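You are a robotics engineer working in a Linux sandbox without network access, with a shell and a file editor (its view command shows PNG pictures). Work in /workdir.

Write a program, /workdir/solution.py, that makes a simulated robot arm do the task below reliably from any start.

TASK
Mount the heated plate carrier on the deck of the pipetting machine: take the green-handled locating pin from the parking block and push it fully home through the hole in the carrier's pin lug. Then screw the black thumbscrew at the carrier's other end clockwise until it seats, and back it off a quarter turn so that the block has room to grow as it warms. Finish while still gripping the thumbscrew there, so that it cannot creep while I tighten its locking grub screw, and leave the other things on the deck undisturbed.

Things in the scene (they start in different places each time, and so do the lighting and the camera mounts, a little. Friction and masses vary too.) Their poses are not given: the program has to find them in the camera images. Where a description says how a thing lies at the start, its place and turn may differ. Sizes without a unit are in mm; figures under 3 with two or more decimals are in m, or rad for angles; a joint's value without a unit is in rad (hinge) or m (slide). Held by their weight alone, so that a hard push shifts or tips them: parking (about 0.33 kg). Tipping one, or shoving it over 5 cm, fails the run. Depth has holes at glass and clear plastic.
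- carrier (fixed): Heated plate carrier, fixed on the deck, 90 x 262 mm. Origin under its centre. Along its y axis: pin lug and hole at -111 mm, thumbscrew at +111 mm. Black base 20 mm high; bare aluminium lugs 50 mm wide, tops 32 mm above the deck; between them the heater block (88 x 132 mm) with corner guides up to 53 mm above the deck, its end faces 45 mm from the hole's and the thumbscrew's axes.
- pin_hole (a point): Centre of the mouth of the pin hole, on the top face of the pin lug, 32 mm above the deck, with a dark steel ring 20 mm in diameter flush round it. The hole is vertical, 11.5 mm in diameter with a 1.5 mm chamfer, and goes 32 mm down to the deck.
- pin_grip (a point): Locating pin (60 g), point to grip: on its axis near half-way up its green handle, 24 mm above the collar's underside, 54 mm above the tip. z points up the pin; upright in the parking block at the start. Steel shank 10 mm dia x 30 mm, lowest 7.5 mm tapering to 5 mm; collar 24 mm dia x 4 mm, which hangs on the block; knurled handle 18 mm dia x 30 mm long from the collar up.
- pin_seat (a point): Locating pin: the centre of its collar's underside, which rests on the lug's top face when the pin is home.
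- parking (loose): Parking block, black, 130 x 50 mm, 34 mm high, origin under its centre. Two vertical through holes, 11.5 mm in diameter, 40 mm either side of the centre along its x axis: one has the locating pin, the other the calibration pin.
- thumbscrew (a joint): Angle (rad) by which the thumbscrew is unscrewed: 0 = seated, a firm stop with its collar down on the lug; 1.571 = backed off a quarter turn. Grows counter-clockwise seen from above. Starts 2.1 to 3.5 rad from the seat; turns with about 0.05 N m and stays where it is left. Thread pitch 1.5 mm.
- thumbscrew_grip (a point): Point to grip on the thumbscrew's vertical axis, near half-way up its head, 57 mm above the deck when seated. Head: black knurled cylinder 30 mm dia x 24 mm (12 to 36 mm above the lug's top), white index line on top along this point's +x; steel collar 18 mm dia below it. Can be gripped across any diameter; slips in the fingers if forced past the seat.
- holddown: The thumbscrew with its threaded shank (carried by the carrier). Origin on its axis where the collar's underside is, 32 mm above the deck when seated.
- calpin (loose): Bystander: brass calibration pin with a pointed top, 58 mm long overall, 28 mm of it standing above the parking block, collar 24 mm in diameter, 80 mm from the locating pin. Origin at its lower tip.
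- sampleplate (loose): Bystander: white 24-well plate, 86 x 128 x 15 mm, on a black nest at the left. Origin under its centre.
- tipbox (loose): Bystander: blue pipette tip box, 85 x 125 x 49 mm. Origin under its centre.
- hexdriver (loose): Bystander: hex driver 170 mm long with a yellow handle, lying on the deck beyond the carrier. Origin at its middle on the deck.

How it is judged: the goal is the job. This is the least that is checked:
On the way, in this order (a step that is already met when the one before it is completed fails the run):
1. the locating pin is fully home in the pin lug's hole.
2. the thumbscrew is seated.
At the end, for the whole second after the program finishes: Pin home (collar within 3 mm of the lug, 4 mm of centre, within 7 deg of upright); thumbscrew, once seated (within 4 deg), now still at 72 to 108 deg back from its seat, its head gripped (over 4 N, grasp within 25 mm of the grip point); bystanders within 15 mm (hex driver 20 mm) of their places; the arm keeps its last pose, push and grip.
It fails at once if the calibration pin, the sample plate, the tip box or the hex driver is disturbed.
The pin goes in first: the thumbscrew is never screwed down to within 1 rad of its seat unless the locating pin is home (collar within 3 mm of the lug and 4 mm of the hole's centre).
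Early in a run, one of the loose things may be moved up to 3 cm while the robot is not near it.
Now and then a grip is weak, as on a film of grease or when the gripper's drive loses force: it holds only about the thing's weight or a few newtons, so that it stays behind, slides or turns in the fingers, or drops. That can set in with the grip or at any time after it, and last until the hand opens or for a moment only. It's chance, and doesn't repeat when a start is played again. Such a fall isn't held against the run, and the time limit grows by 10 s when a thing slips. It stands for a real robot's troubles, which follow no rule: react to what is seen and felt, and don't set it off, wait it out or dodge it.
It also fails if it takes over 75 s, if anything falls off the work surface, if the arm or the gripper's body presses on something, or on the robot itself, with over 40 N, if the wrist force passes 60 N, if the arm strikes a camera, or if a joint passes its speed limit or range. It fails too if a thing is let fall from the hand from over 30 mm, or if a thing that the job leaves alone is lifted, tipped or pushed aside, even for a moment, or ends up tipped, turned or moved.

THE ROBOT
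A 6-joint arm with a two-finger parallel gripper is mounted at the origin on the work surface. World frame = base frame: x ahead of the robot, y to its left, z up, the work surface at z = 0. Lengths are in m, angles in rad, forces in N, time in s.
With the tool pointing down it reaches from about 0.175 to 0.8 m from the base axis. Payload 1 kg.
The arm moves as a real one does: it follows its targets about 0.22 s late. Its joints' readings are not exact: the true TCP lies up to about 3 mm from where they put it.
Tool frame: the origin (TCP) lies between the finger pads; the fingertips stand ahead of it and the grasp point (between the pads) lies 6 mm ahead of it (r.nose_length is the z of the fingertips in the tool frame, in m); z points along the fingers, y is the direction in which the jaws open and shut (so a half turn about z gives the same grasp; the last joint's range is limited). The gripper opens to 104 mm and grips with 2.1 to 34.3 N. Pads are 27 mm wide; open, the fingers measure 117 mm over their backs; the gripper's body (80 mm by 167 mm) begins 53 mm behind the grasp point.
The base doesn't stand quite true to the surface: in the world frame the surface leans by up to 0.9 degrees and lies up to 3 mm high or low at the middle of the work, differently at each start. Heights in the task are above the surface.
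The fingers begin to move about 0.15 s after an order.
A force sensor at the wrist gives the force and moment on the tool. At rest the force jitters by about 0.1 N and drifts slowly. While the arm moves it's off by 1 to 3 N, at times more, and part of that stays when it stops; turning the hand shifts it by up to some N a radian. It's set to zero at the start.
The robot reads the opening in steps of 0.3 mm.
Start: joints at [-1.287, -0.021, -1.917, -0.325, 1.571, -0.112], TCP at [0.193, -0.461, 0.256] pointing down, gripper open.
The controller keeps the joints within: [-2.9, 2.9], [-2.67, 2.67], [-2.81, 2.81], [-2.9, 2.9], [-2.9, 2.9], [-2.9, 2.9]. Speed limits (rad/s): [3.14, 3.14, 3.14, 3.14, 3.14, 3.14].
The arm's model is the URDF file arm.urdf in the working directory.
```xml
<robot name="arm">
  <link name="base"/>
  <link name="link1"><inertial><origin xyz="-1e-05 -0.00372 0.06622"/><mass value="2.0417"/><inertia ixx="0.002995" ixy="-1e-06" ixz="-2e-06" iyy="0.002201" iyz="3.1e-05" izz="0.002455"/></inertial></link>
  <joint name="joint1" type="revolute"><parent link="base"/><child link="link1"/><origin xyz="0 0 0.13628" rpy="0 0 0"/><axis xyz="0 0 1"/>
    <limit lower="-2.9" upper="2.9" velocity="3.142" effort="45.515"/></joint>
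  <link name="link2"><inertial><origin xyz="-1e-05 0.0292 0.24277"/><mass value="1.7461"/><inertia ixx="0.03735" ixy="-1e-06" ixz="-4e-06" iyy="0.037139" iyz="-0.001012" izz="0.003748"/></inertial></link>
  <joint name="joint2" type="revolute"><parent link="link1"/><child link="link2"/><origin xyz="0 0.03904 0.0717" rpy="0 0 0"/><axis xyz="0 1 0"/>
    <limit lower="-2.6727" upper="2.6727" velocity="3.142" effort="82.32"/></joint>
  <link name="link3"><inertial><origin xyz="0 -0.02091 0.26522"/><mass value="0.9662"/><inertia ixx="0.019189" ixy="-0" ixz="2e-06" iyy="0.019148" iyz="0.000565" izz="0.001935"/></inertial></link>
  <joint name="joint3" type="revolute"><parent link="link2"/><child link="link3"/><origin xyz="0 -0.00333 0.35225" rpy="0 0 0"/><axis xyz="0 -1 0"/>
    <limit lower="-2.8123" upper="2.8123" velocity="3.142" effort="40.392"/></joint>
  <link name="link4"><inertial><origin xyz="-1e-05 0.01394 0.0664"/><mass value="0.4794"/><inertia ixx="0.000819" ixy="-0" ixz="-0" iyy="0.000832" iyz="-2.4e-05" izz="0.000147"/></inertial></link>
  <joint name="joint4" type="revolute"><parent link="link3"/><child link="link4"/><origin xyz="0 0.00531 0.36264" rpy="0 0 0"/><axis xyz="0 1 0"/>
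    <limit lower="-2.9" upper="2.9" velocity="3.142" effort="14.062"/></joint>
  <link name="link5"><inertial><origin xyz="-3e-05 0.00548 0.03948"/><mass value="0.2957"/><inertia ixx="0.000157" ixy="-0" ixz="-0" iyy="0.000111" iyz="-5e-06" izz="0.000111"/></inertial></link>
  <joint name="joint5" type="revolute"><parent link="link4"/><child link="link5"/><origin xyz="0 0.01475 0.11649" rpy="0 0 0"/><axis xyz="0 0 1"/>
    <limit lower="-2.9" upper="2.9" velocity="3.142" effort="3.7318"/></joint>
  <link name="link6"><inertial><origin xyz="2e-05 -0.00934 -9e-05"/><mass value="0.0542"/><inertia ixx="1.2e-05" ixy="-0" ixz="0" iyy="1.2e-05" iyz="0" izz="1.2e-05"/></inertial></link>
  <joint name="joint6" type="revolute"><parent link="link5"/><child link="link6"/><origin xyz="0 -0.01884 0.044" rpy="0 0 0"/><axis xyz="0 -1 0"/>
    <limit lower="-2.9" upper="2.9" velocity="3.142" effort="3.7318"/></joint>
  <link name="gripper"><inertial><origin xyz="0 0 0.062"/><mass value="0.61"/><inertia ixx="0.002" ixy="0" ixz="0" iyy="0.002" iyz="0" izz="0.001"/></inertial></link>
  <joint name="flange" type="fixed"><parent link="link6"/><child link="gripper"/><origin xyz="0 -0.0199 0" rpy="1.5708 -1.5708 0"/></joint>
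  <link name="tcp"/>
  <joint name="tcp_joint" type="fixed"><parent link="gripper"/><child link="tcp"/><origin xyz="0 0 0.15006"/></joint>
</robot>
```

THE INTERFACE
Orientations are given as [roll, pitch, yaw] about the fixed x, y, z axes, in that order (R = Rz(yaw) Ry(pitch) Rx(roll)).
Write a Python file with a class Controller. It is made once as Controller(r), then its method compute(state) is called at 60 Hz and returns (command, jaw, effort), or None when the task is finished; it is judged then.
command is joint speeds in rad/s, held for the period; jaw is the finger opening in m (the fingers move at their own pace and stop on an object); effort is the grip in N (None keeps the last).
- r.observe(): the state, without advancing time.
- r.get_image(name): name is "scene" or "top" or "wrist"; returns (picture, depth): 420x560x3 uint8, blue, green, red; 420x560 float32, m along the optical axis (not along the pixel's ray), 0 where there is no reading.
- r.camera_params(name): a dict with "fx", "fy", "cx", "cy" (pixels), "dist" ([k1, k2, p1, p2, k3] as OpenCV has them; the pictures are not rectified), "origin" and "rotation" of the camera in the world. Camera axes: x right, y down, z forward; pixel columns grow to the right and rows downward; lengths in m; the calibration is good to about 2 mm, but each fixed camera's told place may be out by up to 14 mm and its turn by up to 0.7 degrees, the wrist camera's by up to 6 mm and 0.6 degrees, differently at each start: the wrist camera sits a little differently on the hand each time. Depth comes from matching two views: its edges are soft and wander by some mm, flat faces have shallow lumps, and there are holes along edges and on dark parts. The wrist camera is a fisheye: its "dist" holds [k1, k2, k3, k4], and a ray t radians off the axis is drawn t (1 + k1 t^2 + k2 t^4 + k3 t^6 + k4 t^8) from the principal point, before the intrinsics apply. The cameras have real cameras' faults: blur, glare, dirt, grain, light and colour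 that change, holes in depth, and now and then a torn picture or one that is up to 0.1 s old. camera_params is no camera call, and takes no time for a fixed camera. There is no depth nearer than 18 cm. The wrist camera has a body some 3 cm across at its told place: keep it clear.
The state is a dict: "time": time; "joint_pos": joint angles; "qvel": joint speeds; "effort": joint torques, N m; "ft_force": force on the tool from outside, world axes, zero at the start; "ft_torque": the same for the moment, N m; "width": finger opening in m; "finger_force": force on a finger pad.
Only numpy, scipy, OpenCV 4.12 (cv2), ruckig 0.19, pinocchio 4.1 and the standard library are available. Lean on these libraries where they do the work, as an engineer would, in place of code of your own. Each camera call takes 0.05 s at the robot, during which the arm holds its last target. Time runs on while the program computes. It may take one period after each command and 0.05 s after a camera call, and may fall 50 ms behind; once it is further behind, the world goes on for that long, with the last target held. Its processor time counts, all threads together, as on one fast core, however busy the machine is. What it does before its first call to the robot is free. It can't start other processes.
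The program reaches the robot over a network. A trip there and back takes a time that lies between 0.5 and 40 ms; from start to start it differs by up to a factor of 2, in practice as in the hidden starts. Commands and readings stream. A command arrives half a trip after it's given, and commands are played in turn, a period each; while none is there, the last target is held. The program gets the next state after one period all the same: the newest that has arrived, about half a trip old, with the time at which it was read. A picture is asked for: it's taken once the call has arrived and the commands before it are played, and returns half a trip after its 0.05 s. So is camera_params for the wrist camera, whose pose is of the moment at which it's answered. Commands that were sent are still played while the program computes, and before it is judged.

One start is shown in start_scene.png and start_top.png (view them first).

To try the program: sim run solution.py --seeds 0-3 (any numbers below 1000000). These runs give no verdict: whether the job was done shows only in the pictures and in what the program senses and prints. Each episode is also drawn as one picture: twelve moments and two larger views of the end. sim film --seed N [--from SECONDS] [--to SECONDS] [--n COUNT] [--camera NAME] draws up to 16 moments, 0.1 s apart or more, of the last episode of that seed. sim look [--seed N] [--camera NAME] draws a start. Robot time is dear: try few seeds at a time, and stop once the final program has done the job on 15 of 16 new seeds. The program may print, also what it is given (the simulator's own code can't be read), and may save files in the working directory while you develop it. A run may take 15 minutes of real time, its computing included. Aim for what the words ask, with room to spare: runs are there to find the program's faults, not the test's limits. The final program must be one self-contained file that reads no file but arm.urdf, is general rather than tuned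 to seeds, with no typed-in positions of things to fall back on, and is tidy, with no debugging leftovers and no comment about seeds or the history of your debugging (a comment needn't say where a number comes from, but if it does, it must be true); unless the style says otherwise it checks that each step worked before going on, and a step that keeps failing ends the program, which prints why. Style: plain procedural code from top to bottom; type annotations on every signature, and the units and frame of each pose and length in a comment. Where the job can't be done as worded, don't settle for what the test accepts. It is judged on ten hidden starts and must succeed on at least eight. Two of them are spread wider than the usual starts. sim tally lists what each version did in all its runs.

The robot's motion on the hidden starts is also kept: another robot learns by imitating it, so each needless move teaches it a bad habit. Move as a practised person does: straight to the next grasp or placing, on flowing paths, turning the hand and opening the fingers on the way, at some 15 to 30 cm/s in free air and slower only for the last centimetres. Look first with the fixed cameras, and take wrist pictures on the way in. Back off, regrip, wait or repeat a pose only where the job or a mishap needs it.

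View /workdir/start_scene.png

View /workdir/start_top.png

```bash
cd /workdir; ls -la; sim --help; sim run --help; sim look --help; sim film --help; nproc; python -V; cat arm.urdf | head -5
```

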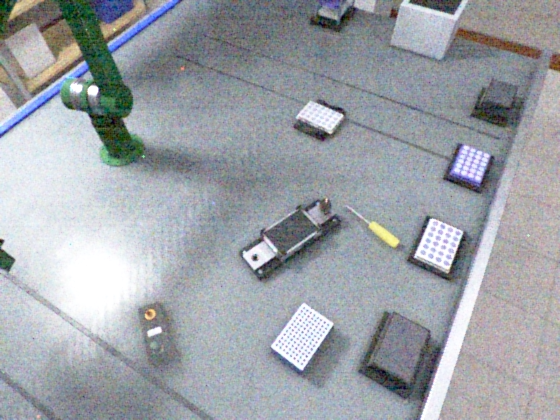

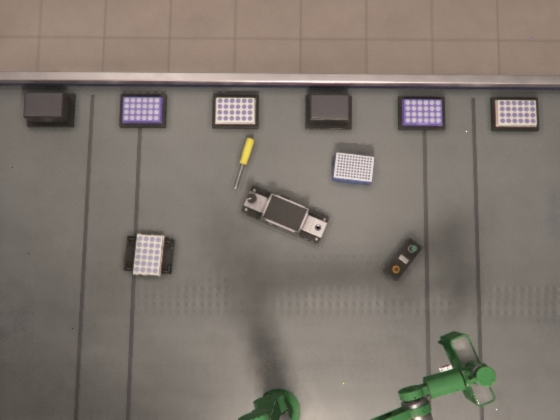

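```text
total 700
drwxr-xr-x  3 agent agent   4096 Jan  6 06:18 .
drwxr-xr-x 23 root  root    4096 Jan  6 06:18 ..
-rw-r--r--  1 agent agent   3043 Jan  1  1970 arm.urdf
drwxr-xr-x  2 agent agent   4096 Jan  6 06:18 pics
-rw-r--r--  1 agent agent 435579 Jan  1  1970 start_scene.png
-rw-r--r--  1 agent agent 260302 Jan  1  1970 start_top.png
usage: sim [-h] {run,look,film,tally} ...

positional arguments:
  {run,look,film,tally}

options:
  -h, --help            show this help message and exit
usage: sim run [-h] [--seeds SEEDS] [--film] program

positional arguments:
  program

options:
  -h, --help     show this help message and exit
  --seeds SEEDS
  --film
usage: sim look [-h] [--seed SEED] [--camera CAMERA]

options:
  -h, --help       show this help message and exit
  --seed SEED
  --camera CAMERA
usage: sim film [-h] [--seed SEED] [--from START] [--to STOP] [--n N]
                [--camera CAMERA]

options:
  -h, --help       show this help message and exit
  --seed SEED
  --from START
  --to STOP
  --n N
  --camera CAMERA
4
Python 3.13.15
<robot name="arm">
  <link name="base"/>
  <link name="link1"><inertial><origin xyz="-1e-05 -0.00372 0.06622"/><mass value="2.0417"/><inertia ixx="0.002995" ixy="-1e-06" ixz="-2e-06" iyy="0.002201" iyz="3.1e-05" izz="0.002455"/></inertial></link>
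  <joint name="joint1" type="revolute"><parent link="base"/><child link="link1"/><origin xyz="0 0 0.13628" rpy="0 0 0"/><axis xyz="0 0 1"/>
    <limit lower="-2.9" upper="2.9" velocity="3.142" effort="45.515"/></joint>
```

```bash
cd /workdir; mkdir -p d; cat > grab.py <<'E'
import pickle, numpy as np, time, os
class Controller:
    def __init__(s, r):
        s.r=r
        out={}
        print([a for a in dir(r) if not a.startswith('_')], r.nose_length)
        print(r.observe())
        for n in ['top','scene','wrist']:
            out[n]=(r.get_image(n), r.camera_params(n)); print(n,out[n][1], r.observe()['time'])
        out['top2']=(r.get_image('top'), r.camera_params('top'))
        out['s']=r.observe()
        k=len(os.listdir('d'))
        pickle.dump(out,open(f'd/g{k}.pkl','wb'))
    def compute(s,st): return None
E
sim run grab.py --seeds 0-5; ls d pics; sim look --seed 0 --camera wrist
```

```text
seed 0: ran (1.51 s)
  peaks (forces smoothed over 0.04 s; joint_speed as a share of its limit): {'wrist_N': 0.01, 'joint_speed': 0.0}
  printed:
    ['Unreachable', 'camera_params', 'get_image', 'nose_length', 'observe'] 0.017
    {'time': 0.0, 'joint_pos': array([-1.28472335, -0.02056804, -1.92025815, -0.32020774,  1.57241467,
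           -0.11183628]), 'qvel': array([ 0.00146224, -0.00112347, -0.00312258, -0.00136602, -0.00224762,
            0.0001463 ]), 'effort': array([-2.45511888e-02, -1.04704272e+01,  9.12970363e+00, -1.82240333e+00,
           -9.18053750e-03,  3.91977056e-03]), 'ft_force': array([0., 0., 0.]), 'ft_torque': array([-3.49251385e-05, -4.91407856e-04,  2.97257723e-04]), 'finger_force': 0.0, 'width': 0.103846}
    top {'fx': 532.35, 'fy': 532.35, 'cx': 284.8666666666667, 'cy': 227.0, 'dist': array([-0.0055,  0.    ,  0.    ,  0.    ,  0.    ]), 'origin': array([ 0.38235477, -0.04015442,  1.67347138]), 'rotation': array([-3.02364296,  0.00810871, -1.5838238 ])} 0.05
    scene {'fx': 379.84625, 'fy': 379.37375, 'cx': 276.07, 'cy': 211.2325, 'dist': array([-0.05518,  0.06231, -0.00017,  0.00153, -0.02112]), 'origin': array([ 0.82786117, -0.44375274,  0.88990311]), 'rotation': array([-2.58809971, -0.0039537 ,  0.57478444])} 0.1
    wrist {'fx': 366.8875, 'fy': 366.625, 'cx': 279.5, 'cy': 209.5, 'dist': array([-0.012,  0.   ,  0.   ,  0.   ]), 'origin': array([ 0.23666941, -0.53331636,  0.38212365]), 'rotation': array([ 2.81186317e+00,  2.65157465e-03, -2.74376461e+00])} 0.15
seed 1: ran (1.5 s)
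  peaks (forces smoothed over 0.04 s; joint_speed as a share of its limit): {'wrist_N': 0.01, 'joint_speed': 0.0}
  printed:
    ['Unreachable', 'camera_params', 'get_image', 'nose_length', 'observe'] 0.017
    {'time': 0.0, 'joint_pos': array([-1.28893948, -0.02055872, -1.91655132, -0.32013468,  1.56905165,
           -0.11196616]), 'qvel': array([-6.87713743e-04,  2.17435352e-04, -2.63844475e-03, -4.24525748e-05,
            2.71989716e-03,  2.69419146e-03]), 'effort': array([ 1.43758347e-01, -1.05492427e+01,  1.01617615e+01, -1.85608972e+00,
            3.73354221e-02,  9.18427350e-03]), 'ft_force': array([0., 0., 0.]), 'ft_torque': array([0.0056957 , 0.00379691, 0.0021462 ]), 'finger_force': 0.0, 'width': 0.103846}
    top {'fx': 532.35, 'fy': 532.35, 'cx': 284.8666666666667, 'cy': 227.0, 'dist': array([-0.0055,  0.    ,  0.    ,  0.    ,  0.    ]), 'origin': array([ 0.37459582, -0.01152142,  1.6885713 ]), 'rotation': array([-3.02984455,  0.00755208, -1.5910089 ])} 0.05
    scene {'fx': 379.84625, 'fy': 379.37375, 'cx': 276.07, 'cy': 211.2325, 'dist': array([-0.05518,  0.06231, -0.00017,  0.00153, -0.02112]), 'origin': array([ 0.84477105, -0.45694912,  0.84312899]), 'rotation': array([-2.55061791,  0.00403465,  0.55850755])} 0.1
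    wrist {'fx': 366.8875, 'fy': 366.625, 'cx': 279.5, 'cy': 209.5, 'dist': array([-0.012,  0.   ,  0.   ,  0.   ]), 'origin': array([ 0.23441628, -0.53499361,  0.38423215]), 'rotation': array([ 2.81513330e+00, -1.10664958e-03, -2.74780080e+00])} 0.15
seed 2: ran (1.51 s)
  peaks (forces smoothed over 0.04 s; joint_speed as a share of its limit): {'wrist_N': 0.01, 'joint_speed': 0.0}
  printed:
    ['Unreachable', 'camera_params', 'get_image', 'nose_length', 'observe'] 0.017
    {'time': 0.0, 'joint_pos': array([-1.28466739, -0.02055505, -1.92026892, -0.32020763,  1.572503  ,
           -0.11172848]), 'qvel': array([-0.00130456, -0.00157711,  0.00163486,  0.0009614 ,  0.0007162 ,
           -0.00252999]), 'effort': array([-6.78541571e-02, -1.04791031e+01,  9.13203205e+00, -1.82307814e+00,
           -2.32924941e-02, -6.99549794e-03]), 'ft_force': array([0., 0., 0.]), 'ft_torque': array([-8.74354031e-05,  8.27460261e-04,  6.23982365e-04]), 'finger_force': 0.0, 'width': 0.103846}
    top {'fx': 532.35, 'fy': 532.35, 'cx': 284.8666666666667, 'cy': 227.0, 'dist': array([-0.0055,  0.    ,  0.    ,  0.    ,  0.    ]), 'origin': array([ 0.36742067, -0.01796908,  1.70103964]), 'rotation': array([-3.01316625, -0.0069512 , -1.56000608])} 0.05
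    scene {'fx': 379.84625, 'fy': 379.37375, 'cx': 276.07, 'cy': 211.2325, 'dist': array([-0.05518,  0.06231, -0.00017,  0.00153, -0.02112]), 'origin': array([ 0.84147895, -0.43132832,  0.86361817]), 'rotation': array([-2.59546599e+00,  2.45967981e-03,  5.87850920e-01])} 0.1
    wrist {'fx': 366.8875, 'fy': 366.625, 'cx': 279.5, 'cy': 209.5, 'dist': array([-0.012,  0.   ,  0.   ,  0.   ]), 'origin': array([ 0.23668227, -0.53331431,  0.38212225]), 'rotation': array([ 2.81187474e+00,  2.75466621e-03, -2.74379969e+00])} 0.15
seed 3: ran (1.5 s)
  peaks (forces smoothed over 0.04 s; joint_speed as a share of its limit): {'wrist_N': 0.01, 'joint_speed': 0.0}
  printed:
    ['Unreachable', 'camera_params', 'get_image', 'nose_length', 'observe'] 0.017
    {'time': 0.0, 'joint_pos': array([-1.28461239, -0.02055635, -1.9202756 , -0.32021068,  1.57249793,
           -0.11188814]), 'qvel': array([-0.00113317,  0.0012144 ,  0.00011682,  0.00183171,  0.00076277,
           -0.00134445]), 'effort': array([-1.84999280e-01, -1.05899768e+01,  9.09894913e+00, -1.81105451e+00,
           -1.34041792e-02, -1.53041057e-03]), 'ft_force': array([0., 0., 0.]), 'ft_torque': array([-0.00448391,  0.0007023 ,  0.00341819]), 'finger_force': 0.0, 'width': 0.103846}
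    top {'fx': 532.35, 'fy': 532.35, 'cx': 284.8666666666667, 'cy': 227.0, 'dist': array([-0.0055,  0.    ,  0.    ,  0.    ,  0.    ]), 'origin': array([ 0.35979767, -0.02308777,  1.69385436]), 'rotation': array([-3.02602708,  0.00336279, -1.54714608])} 0.05
    scene {'fx': 379.84625, 'fy': 379.37375, 'cx': 276.07, 'cy': 211.2325, 'dist': array([-0.05518,  0.06231, -0.00017,  0.00153, -0.02112]), 'origin': array([ 0.83323541, -0.4410978 ,  0.87045946]), 'rotation': array([-2.60509668, -0.01177427,  0.589559  ])} 0.1
    wrist {'fx': 366.8875, 'fy': 366.625, 'cx': 279.5, 'cy': 209.5, 'dist': array([-0.012,  0.   ,  0.   ,  0.   ]), 'origin': array([ 0.23672628, -0.53329317,  0.38212764]), 'rotation': array([ 2.81187604e+00,  2.70185385e-03, -2.74359129e+00])} 0.15
seed 4: ran (1.5 s)
  peaks (forces smoothed over 0.04 s; joint_speed as a share of its limit): {'wrist_N': 0.01, 'joint_speed': 0.0}
  printed:
    ['Unreachable', 'camera_params', 'get_image', 'nose_length', 'observe'] 0.017
    {'time': 0.0, 'joint_pos': array([-1.28891679, -0.02055766, -1.91654601, -0.32007689,  1.56905811,
           -0.11200313]), 'qvel': array([-0.00021431,  0.00041227, -0.00077739, -0.0009385 , -0.00065131,
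            0.00022332]), 'effort': array([ 1.08086251e-01, -1.05950125e+01,  1.01458729e+01, -1.85174749e+00,
            1.78893316e-02, -5.18133075e-03]), 'ft_force': array([0., 0., 0.]), 'ft_torque': array([ 0.00079541, -0.00148768,  0.00696162]), 'finger_force': 0.0, 'width': 0.103846}
    top {'fx': 532.35, 'fy': 532.35, 'cx': 284.8666666666667, 'cy': 227.0, 'dist': array([-0.0055,  0.    ,  0.    ,  0.    ,  0.    ]), 'origin': array([ 0.37267735, -0.02193614,  1.68855428]), 'rotation': array([-3.02248047,  0.01035125, -1.56295083])} 0.05
    scene {'fx': 379.84625, 'fy': 379.37375, 'cx': 276.07, 'cy': 211.2325, 'dist': array([-0.05518,  0.06231, -0.00017,  0.00153, -0.02112]), 'origin': array([ 0.84975409, -0.41244787,  0.87896971]), 'rotation': array([-2.57071601,  0.02203929,  0.61136105])} 0.1
    wrist {'fx': 366.8875, 'fy': 366.625, 'cx': 279.5, 'cy': 209.5, 'dist': array([-0.012,  0.   ,  0.   ,  0.   ]), 'origin': array([ 0.23442897, -0.53498462,  0.38422368]), 'rotation': array([ 2.81509963e+00, -1.10118311e-03, -2.74775301e+00])} 0.15
seed 5: ran (1.51 s)
  peaks (forces smoothed over 0.04 s; joint_speed as a share of its limit): {'wrist_N': 0.28, 'joint_speed': 0.0}
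  printed:
    ['Unreachable', 'camera_params', 'get_image', 'nose_length', 'observe'] 0.017
    {'time': 0.0, 'joint_pos': array([-1.2846924 , -0.01917633, -1.92031463, -0.32013427,  1.57250904,
           -0.1117546 ]), 'qvel': array([ 0.00074679,  0.00177007,  0.00154144, -0.01232292,  0.00102118,
           -0.00039731]), 'effort': array([-4.95635635e-02, -8.41916573e+00,  9.12872046e+00, -1.81801699e+00,
           -3.14560546e-02,  4.51658496e-03]), 'ft_force': array([0., 0., 0.]), 'ft_torque': array([-0.0066998 , -0.00235639, -0.00057159]), 'finger_force': 0.0, 'width': 0.103846}
    top {'fx': 532.35, 'fy': 532.35, 'cx': 284.8666666666667, 'cy': 227.0, 'dist': array([-0.0055,  0.    ,  0.    ,  0.    ,  0.    ]), 'origin': array([ 0.37001659, -0.02585982,  1.67406988]), 'rotation': array([-3.02570886e+00,  1.56951591e-03, -1.59226304e+00])} 0.05
    scene {'fx': 379.84625, 'fy': 379.37375, 'cx': 276.07, 'cy': 211.2325, 'dist': array([-0.05518,  0.06231, -0.00017,  0.00153, -0.02112]), 'origin': array([ 0.83812109, -0.45540819,  0.868357  ]), 'rotation': array([-2.58106025, -0.01143426,  0.56659303])} 0.1
    wrist {'fx': 366.8875, 'fy': 366.625, 'cx': 279.5, 'cy': 209.5, 'dist': array([-0.012,  0.   ,  0.   ,  0.   ]), 'origin': array([ 0.2367378 , -0.53354222,  0.3812467 ]), 'rotation': array([ 2.81030147,  0.00290385, -2.74383076])} 0.15
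6 run
d:
g0.pkl
g1.pkl
g2.pkl
g3.pkl
g4.pkl
g5.pkl

pics:
picture: /workdir/pics/look_1.png
```

```bash
cd /workdir; cat > v.py <<'E'
import pickle,cv2,numpy as np
T=[];S=[];D=[]
for k in range(6):
    o=pickle.load(open(f'd/g{k}.pkl','rb'))
    T.append(o['top'][0][0]);S.append(o['scene'][0][0])
    for n in ('top','scene'):
        d=o[n][0][1];c=o[n][1]
        from scipy.spatial.transform import Rotation as R
        u,v=np.meshgrid(np.arange(560),np.arange(420))
        P=np.stack([(u-c['cx'])/c['fx']*d,(v-c['cy'])/c['fy']*d,d],-1)@R.from_euler('xyz',c['rotation']).as_matrix().T+c['origin']
        im=cv2.applyColorMap(np.clip((P[...,2]+.02)/.1*255,0,255).astype('u1'),cv2.COLORMAP_JET); im[d==0]=0
        if k<3:D.append(im)
g=lambda L:np.vstack([np.hstack(L[:3]),np.hstack(L[3:])])
cv2.imwrite('T.png',g(T));cv2.imwrite('S.png',g(S));cv2.imwrite('D.png',g(D[::2]+D[1::2]))
E
python v.py
```

View /workdir/T.png

View /workdir/S.png

View /workdir/D.png

View /workdir/pics/look_1.png

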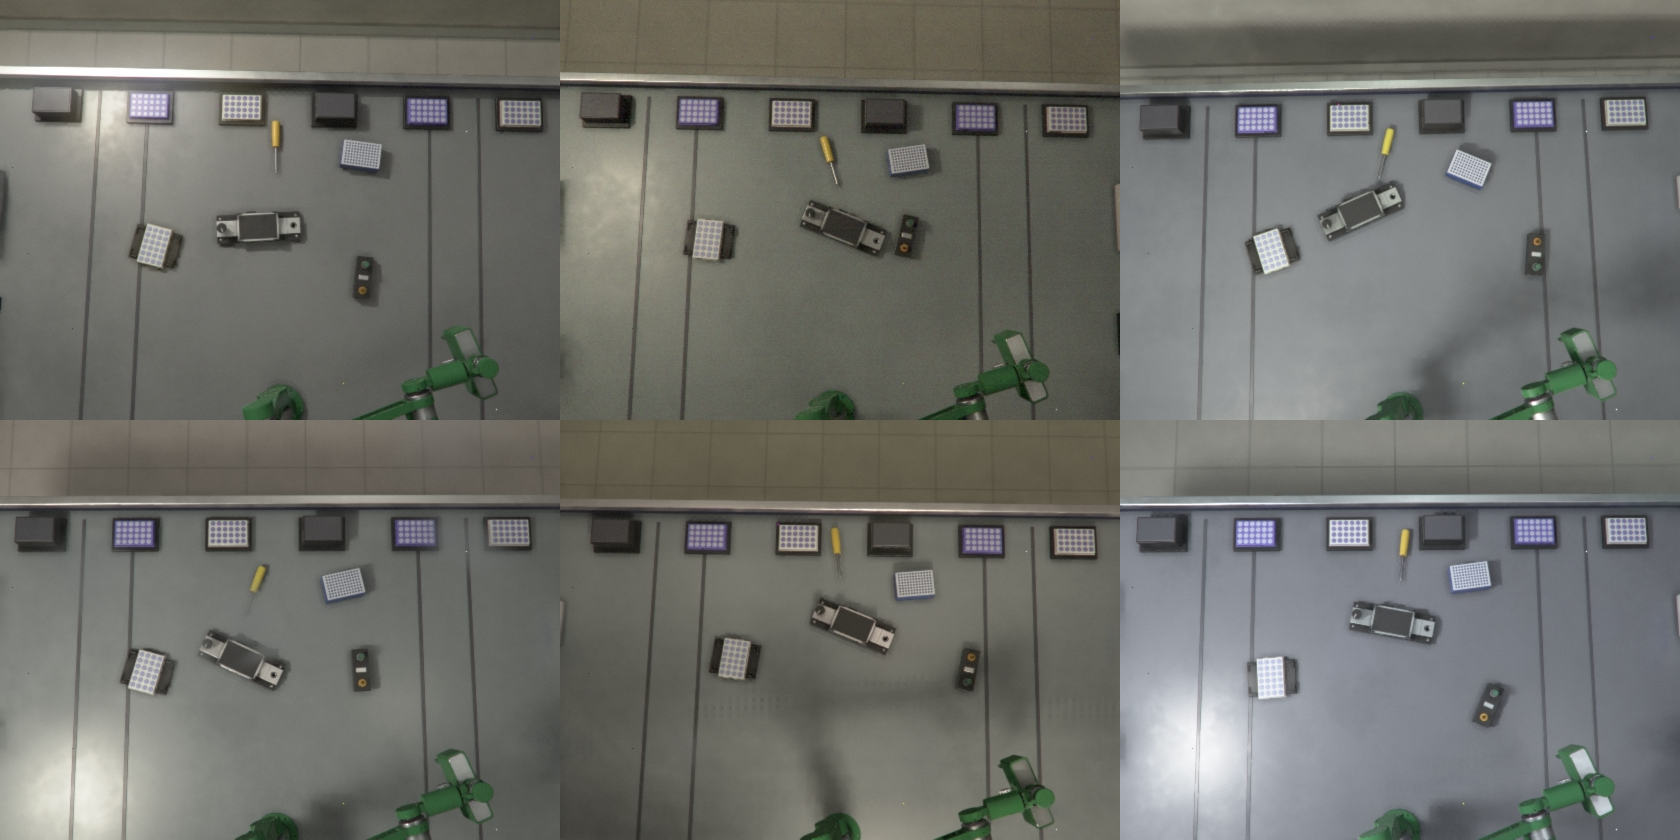

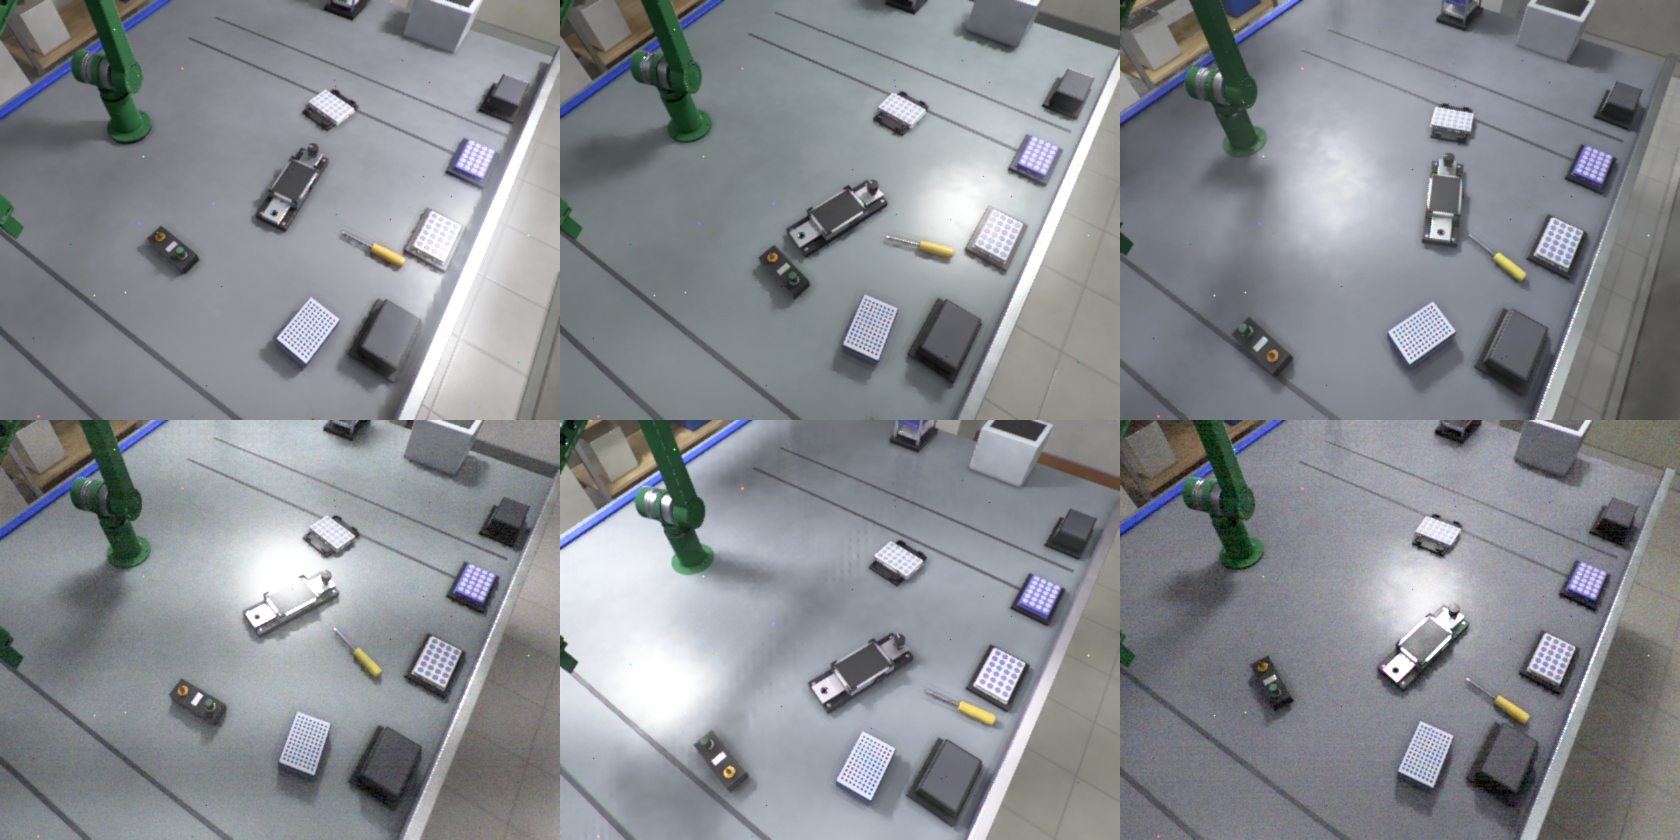

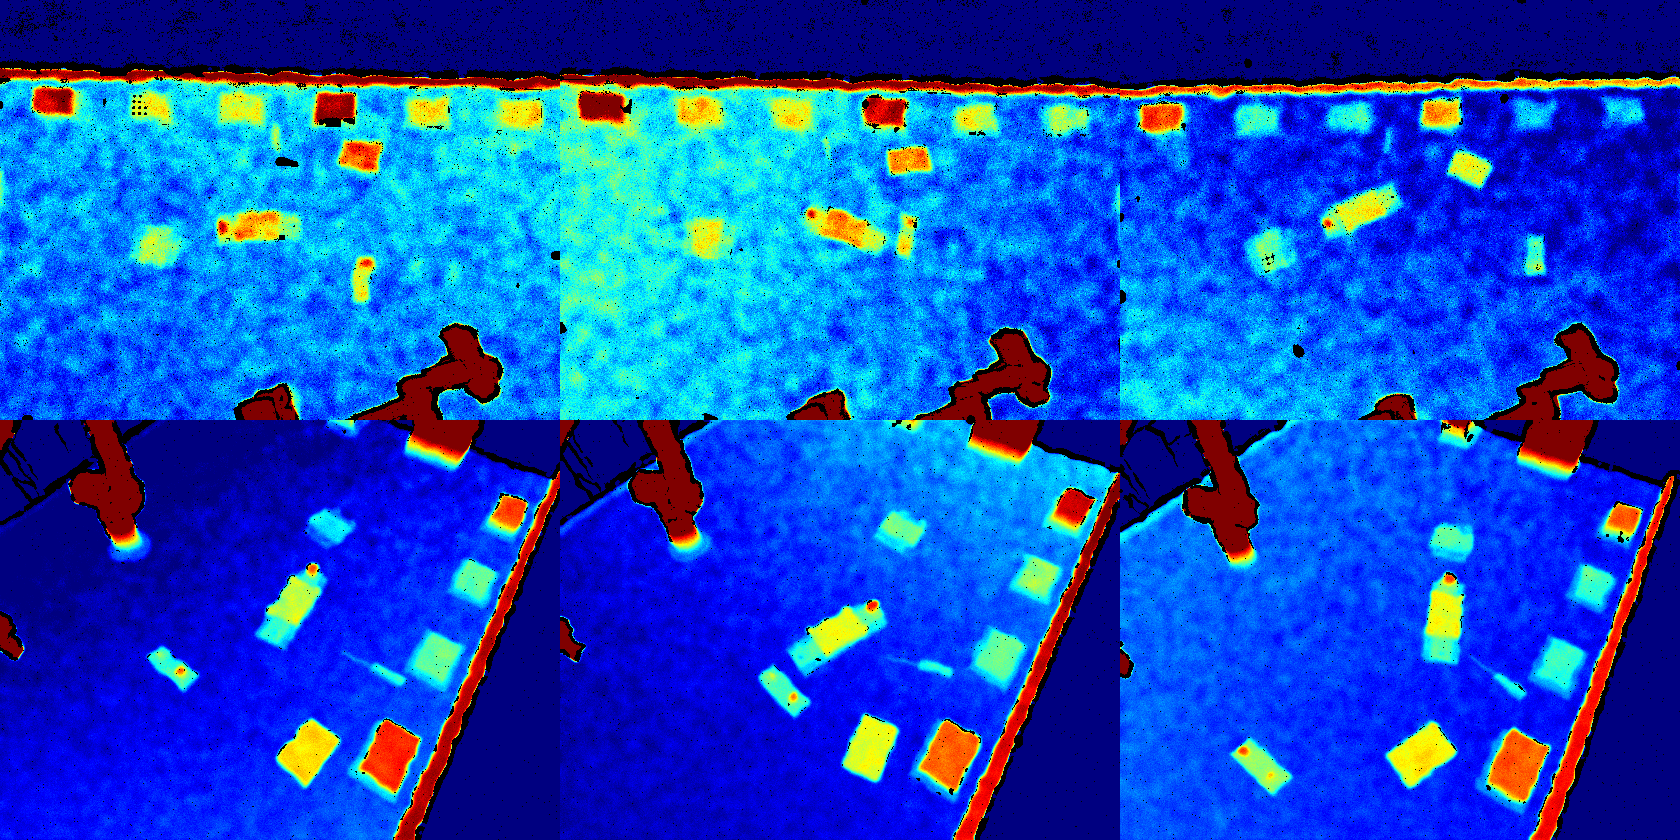

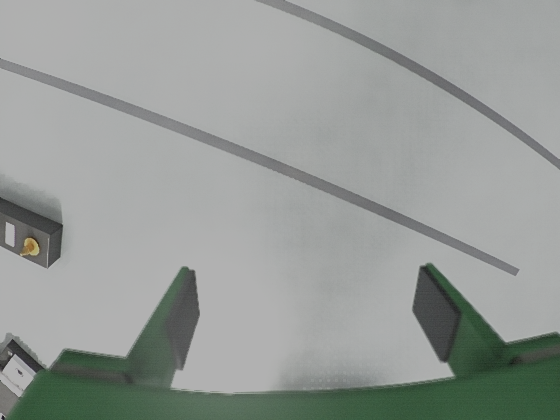

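```bash
cd /workdir; cat > k.py <<'E'
import pickle,cv2,numpy as np,pinocchio as pin
from scipy.spatial.transform import Rotation as R
np.set_printoptions(precision=4,suppress=True)
m=pin.buildModelFromUrdf('arm.urdf');d=m.createData();f=m.getFrameId('tcp')
W=[]
for k in range(6):
    o=pickle.load(open(f'd/g{k}.pkl','rb'))
    pin.framesForwardKinematics(m,d,o['s']['joint_pos']);T=d.oMf[f]
    c=o['wrist'][1]
    C=T.inverse()*pin.SE3(R.from_euler('xyz',c['rotation']).as_matrix(),c['origin'])
    print(T.translation,R.from_matrix(T.rotation).as_euler('xyz'),C.translation,R.from_matrix(C.rotation).as_euler('xyz'))
    W.append(o['wrist'][0][0])
print(C.rotation,T.rotation)
g=lambda L:np.vstack([np.hstack(L[:3]),np.hstack(L[3:])])
cv2.imwrite('T.png',g(W))
E
python k.py
```

View /workdir/T.png

```text
[ 0.1935 -0.4588  0.2529] [-3.139   0.0084 -1.1727] [ 0.0843 -0.0114 -0.13  ] [-0.3213 -0.0001  1.5708]
[ 0.1935 -0.4588  0.2528] [-3.1389  0.0084 -1.1729] [ 0.0843 -0.0113 -0.13  ] [-0.3213 -0.0001  1.5709]
[ 0.1912 -0.4609  0.2547] [ 3.1404  0.0052 -1.177 ] [ 0.0843 -0.0114 -0.13  ] [-0.3213 -0.0001  1.5708]
[ 0.1934 -0.4589  0.2528] [-3.139   0.0084 -1.1729] [ 0.0843 -0.0114 -0.13  ] [-0.3213 -0.0001  1.5708]
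[ 0.1912 -0.4609  0.2547] [ 3.1405  0.0052 -1.1769] [ 0.0843 -0.0113 -0.13  ] [-0.3213 -0.      1.5708]
[ 0.1935 -0.4589  0.2521] [-3.1388  0.0099 -1.173 ] [ 0.0843 -0.0114 -0.1299] [-0.3213 -0.0001  1.5708]
[[-0.     -0.9488 -0.3158]
 [ 1.      0.     -0.0001]
 [ 0.0001 -0.3158  0.9488]] [[ 0.3874 -0.9219 -0.0012]
 [-0.9219 -0.3874  0.0103]
 [-0.0099 -0.0028 -0.9999]]
```

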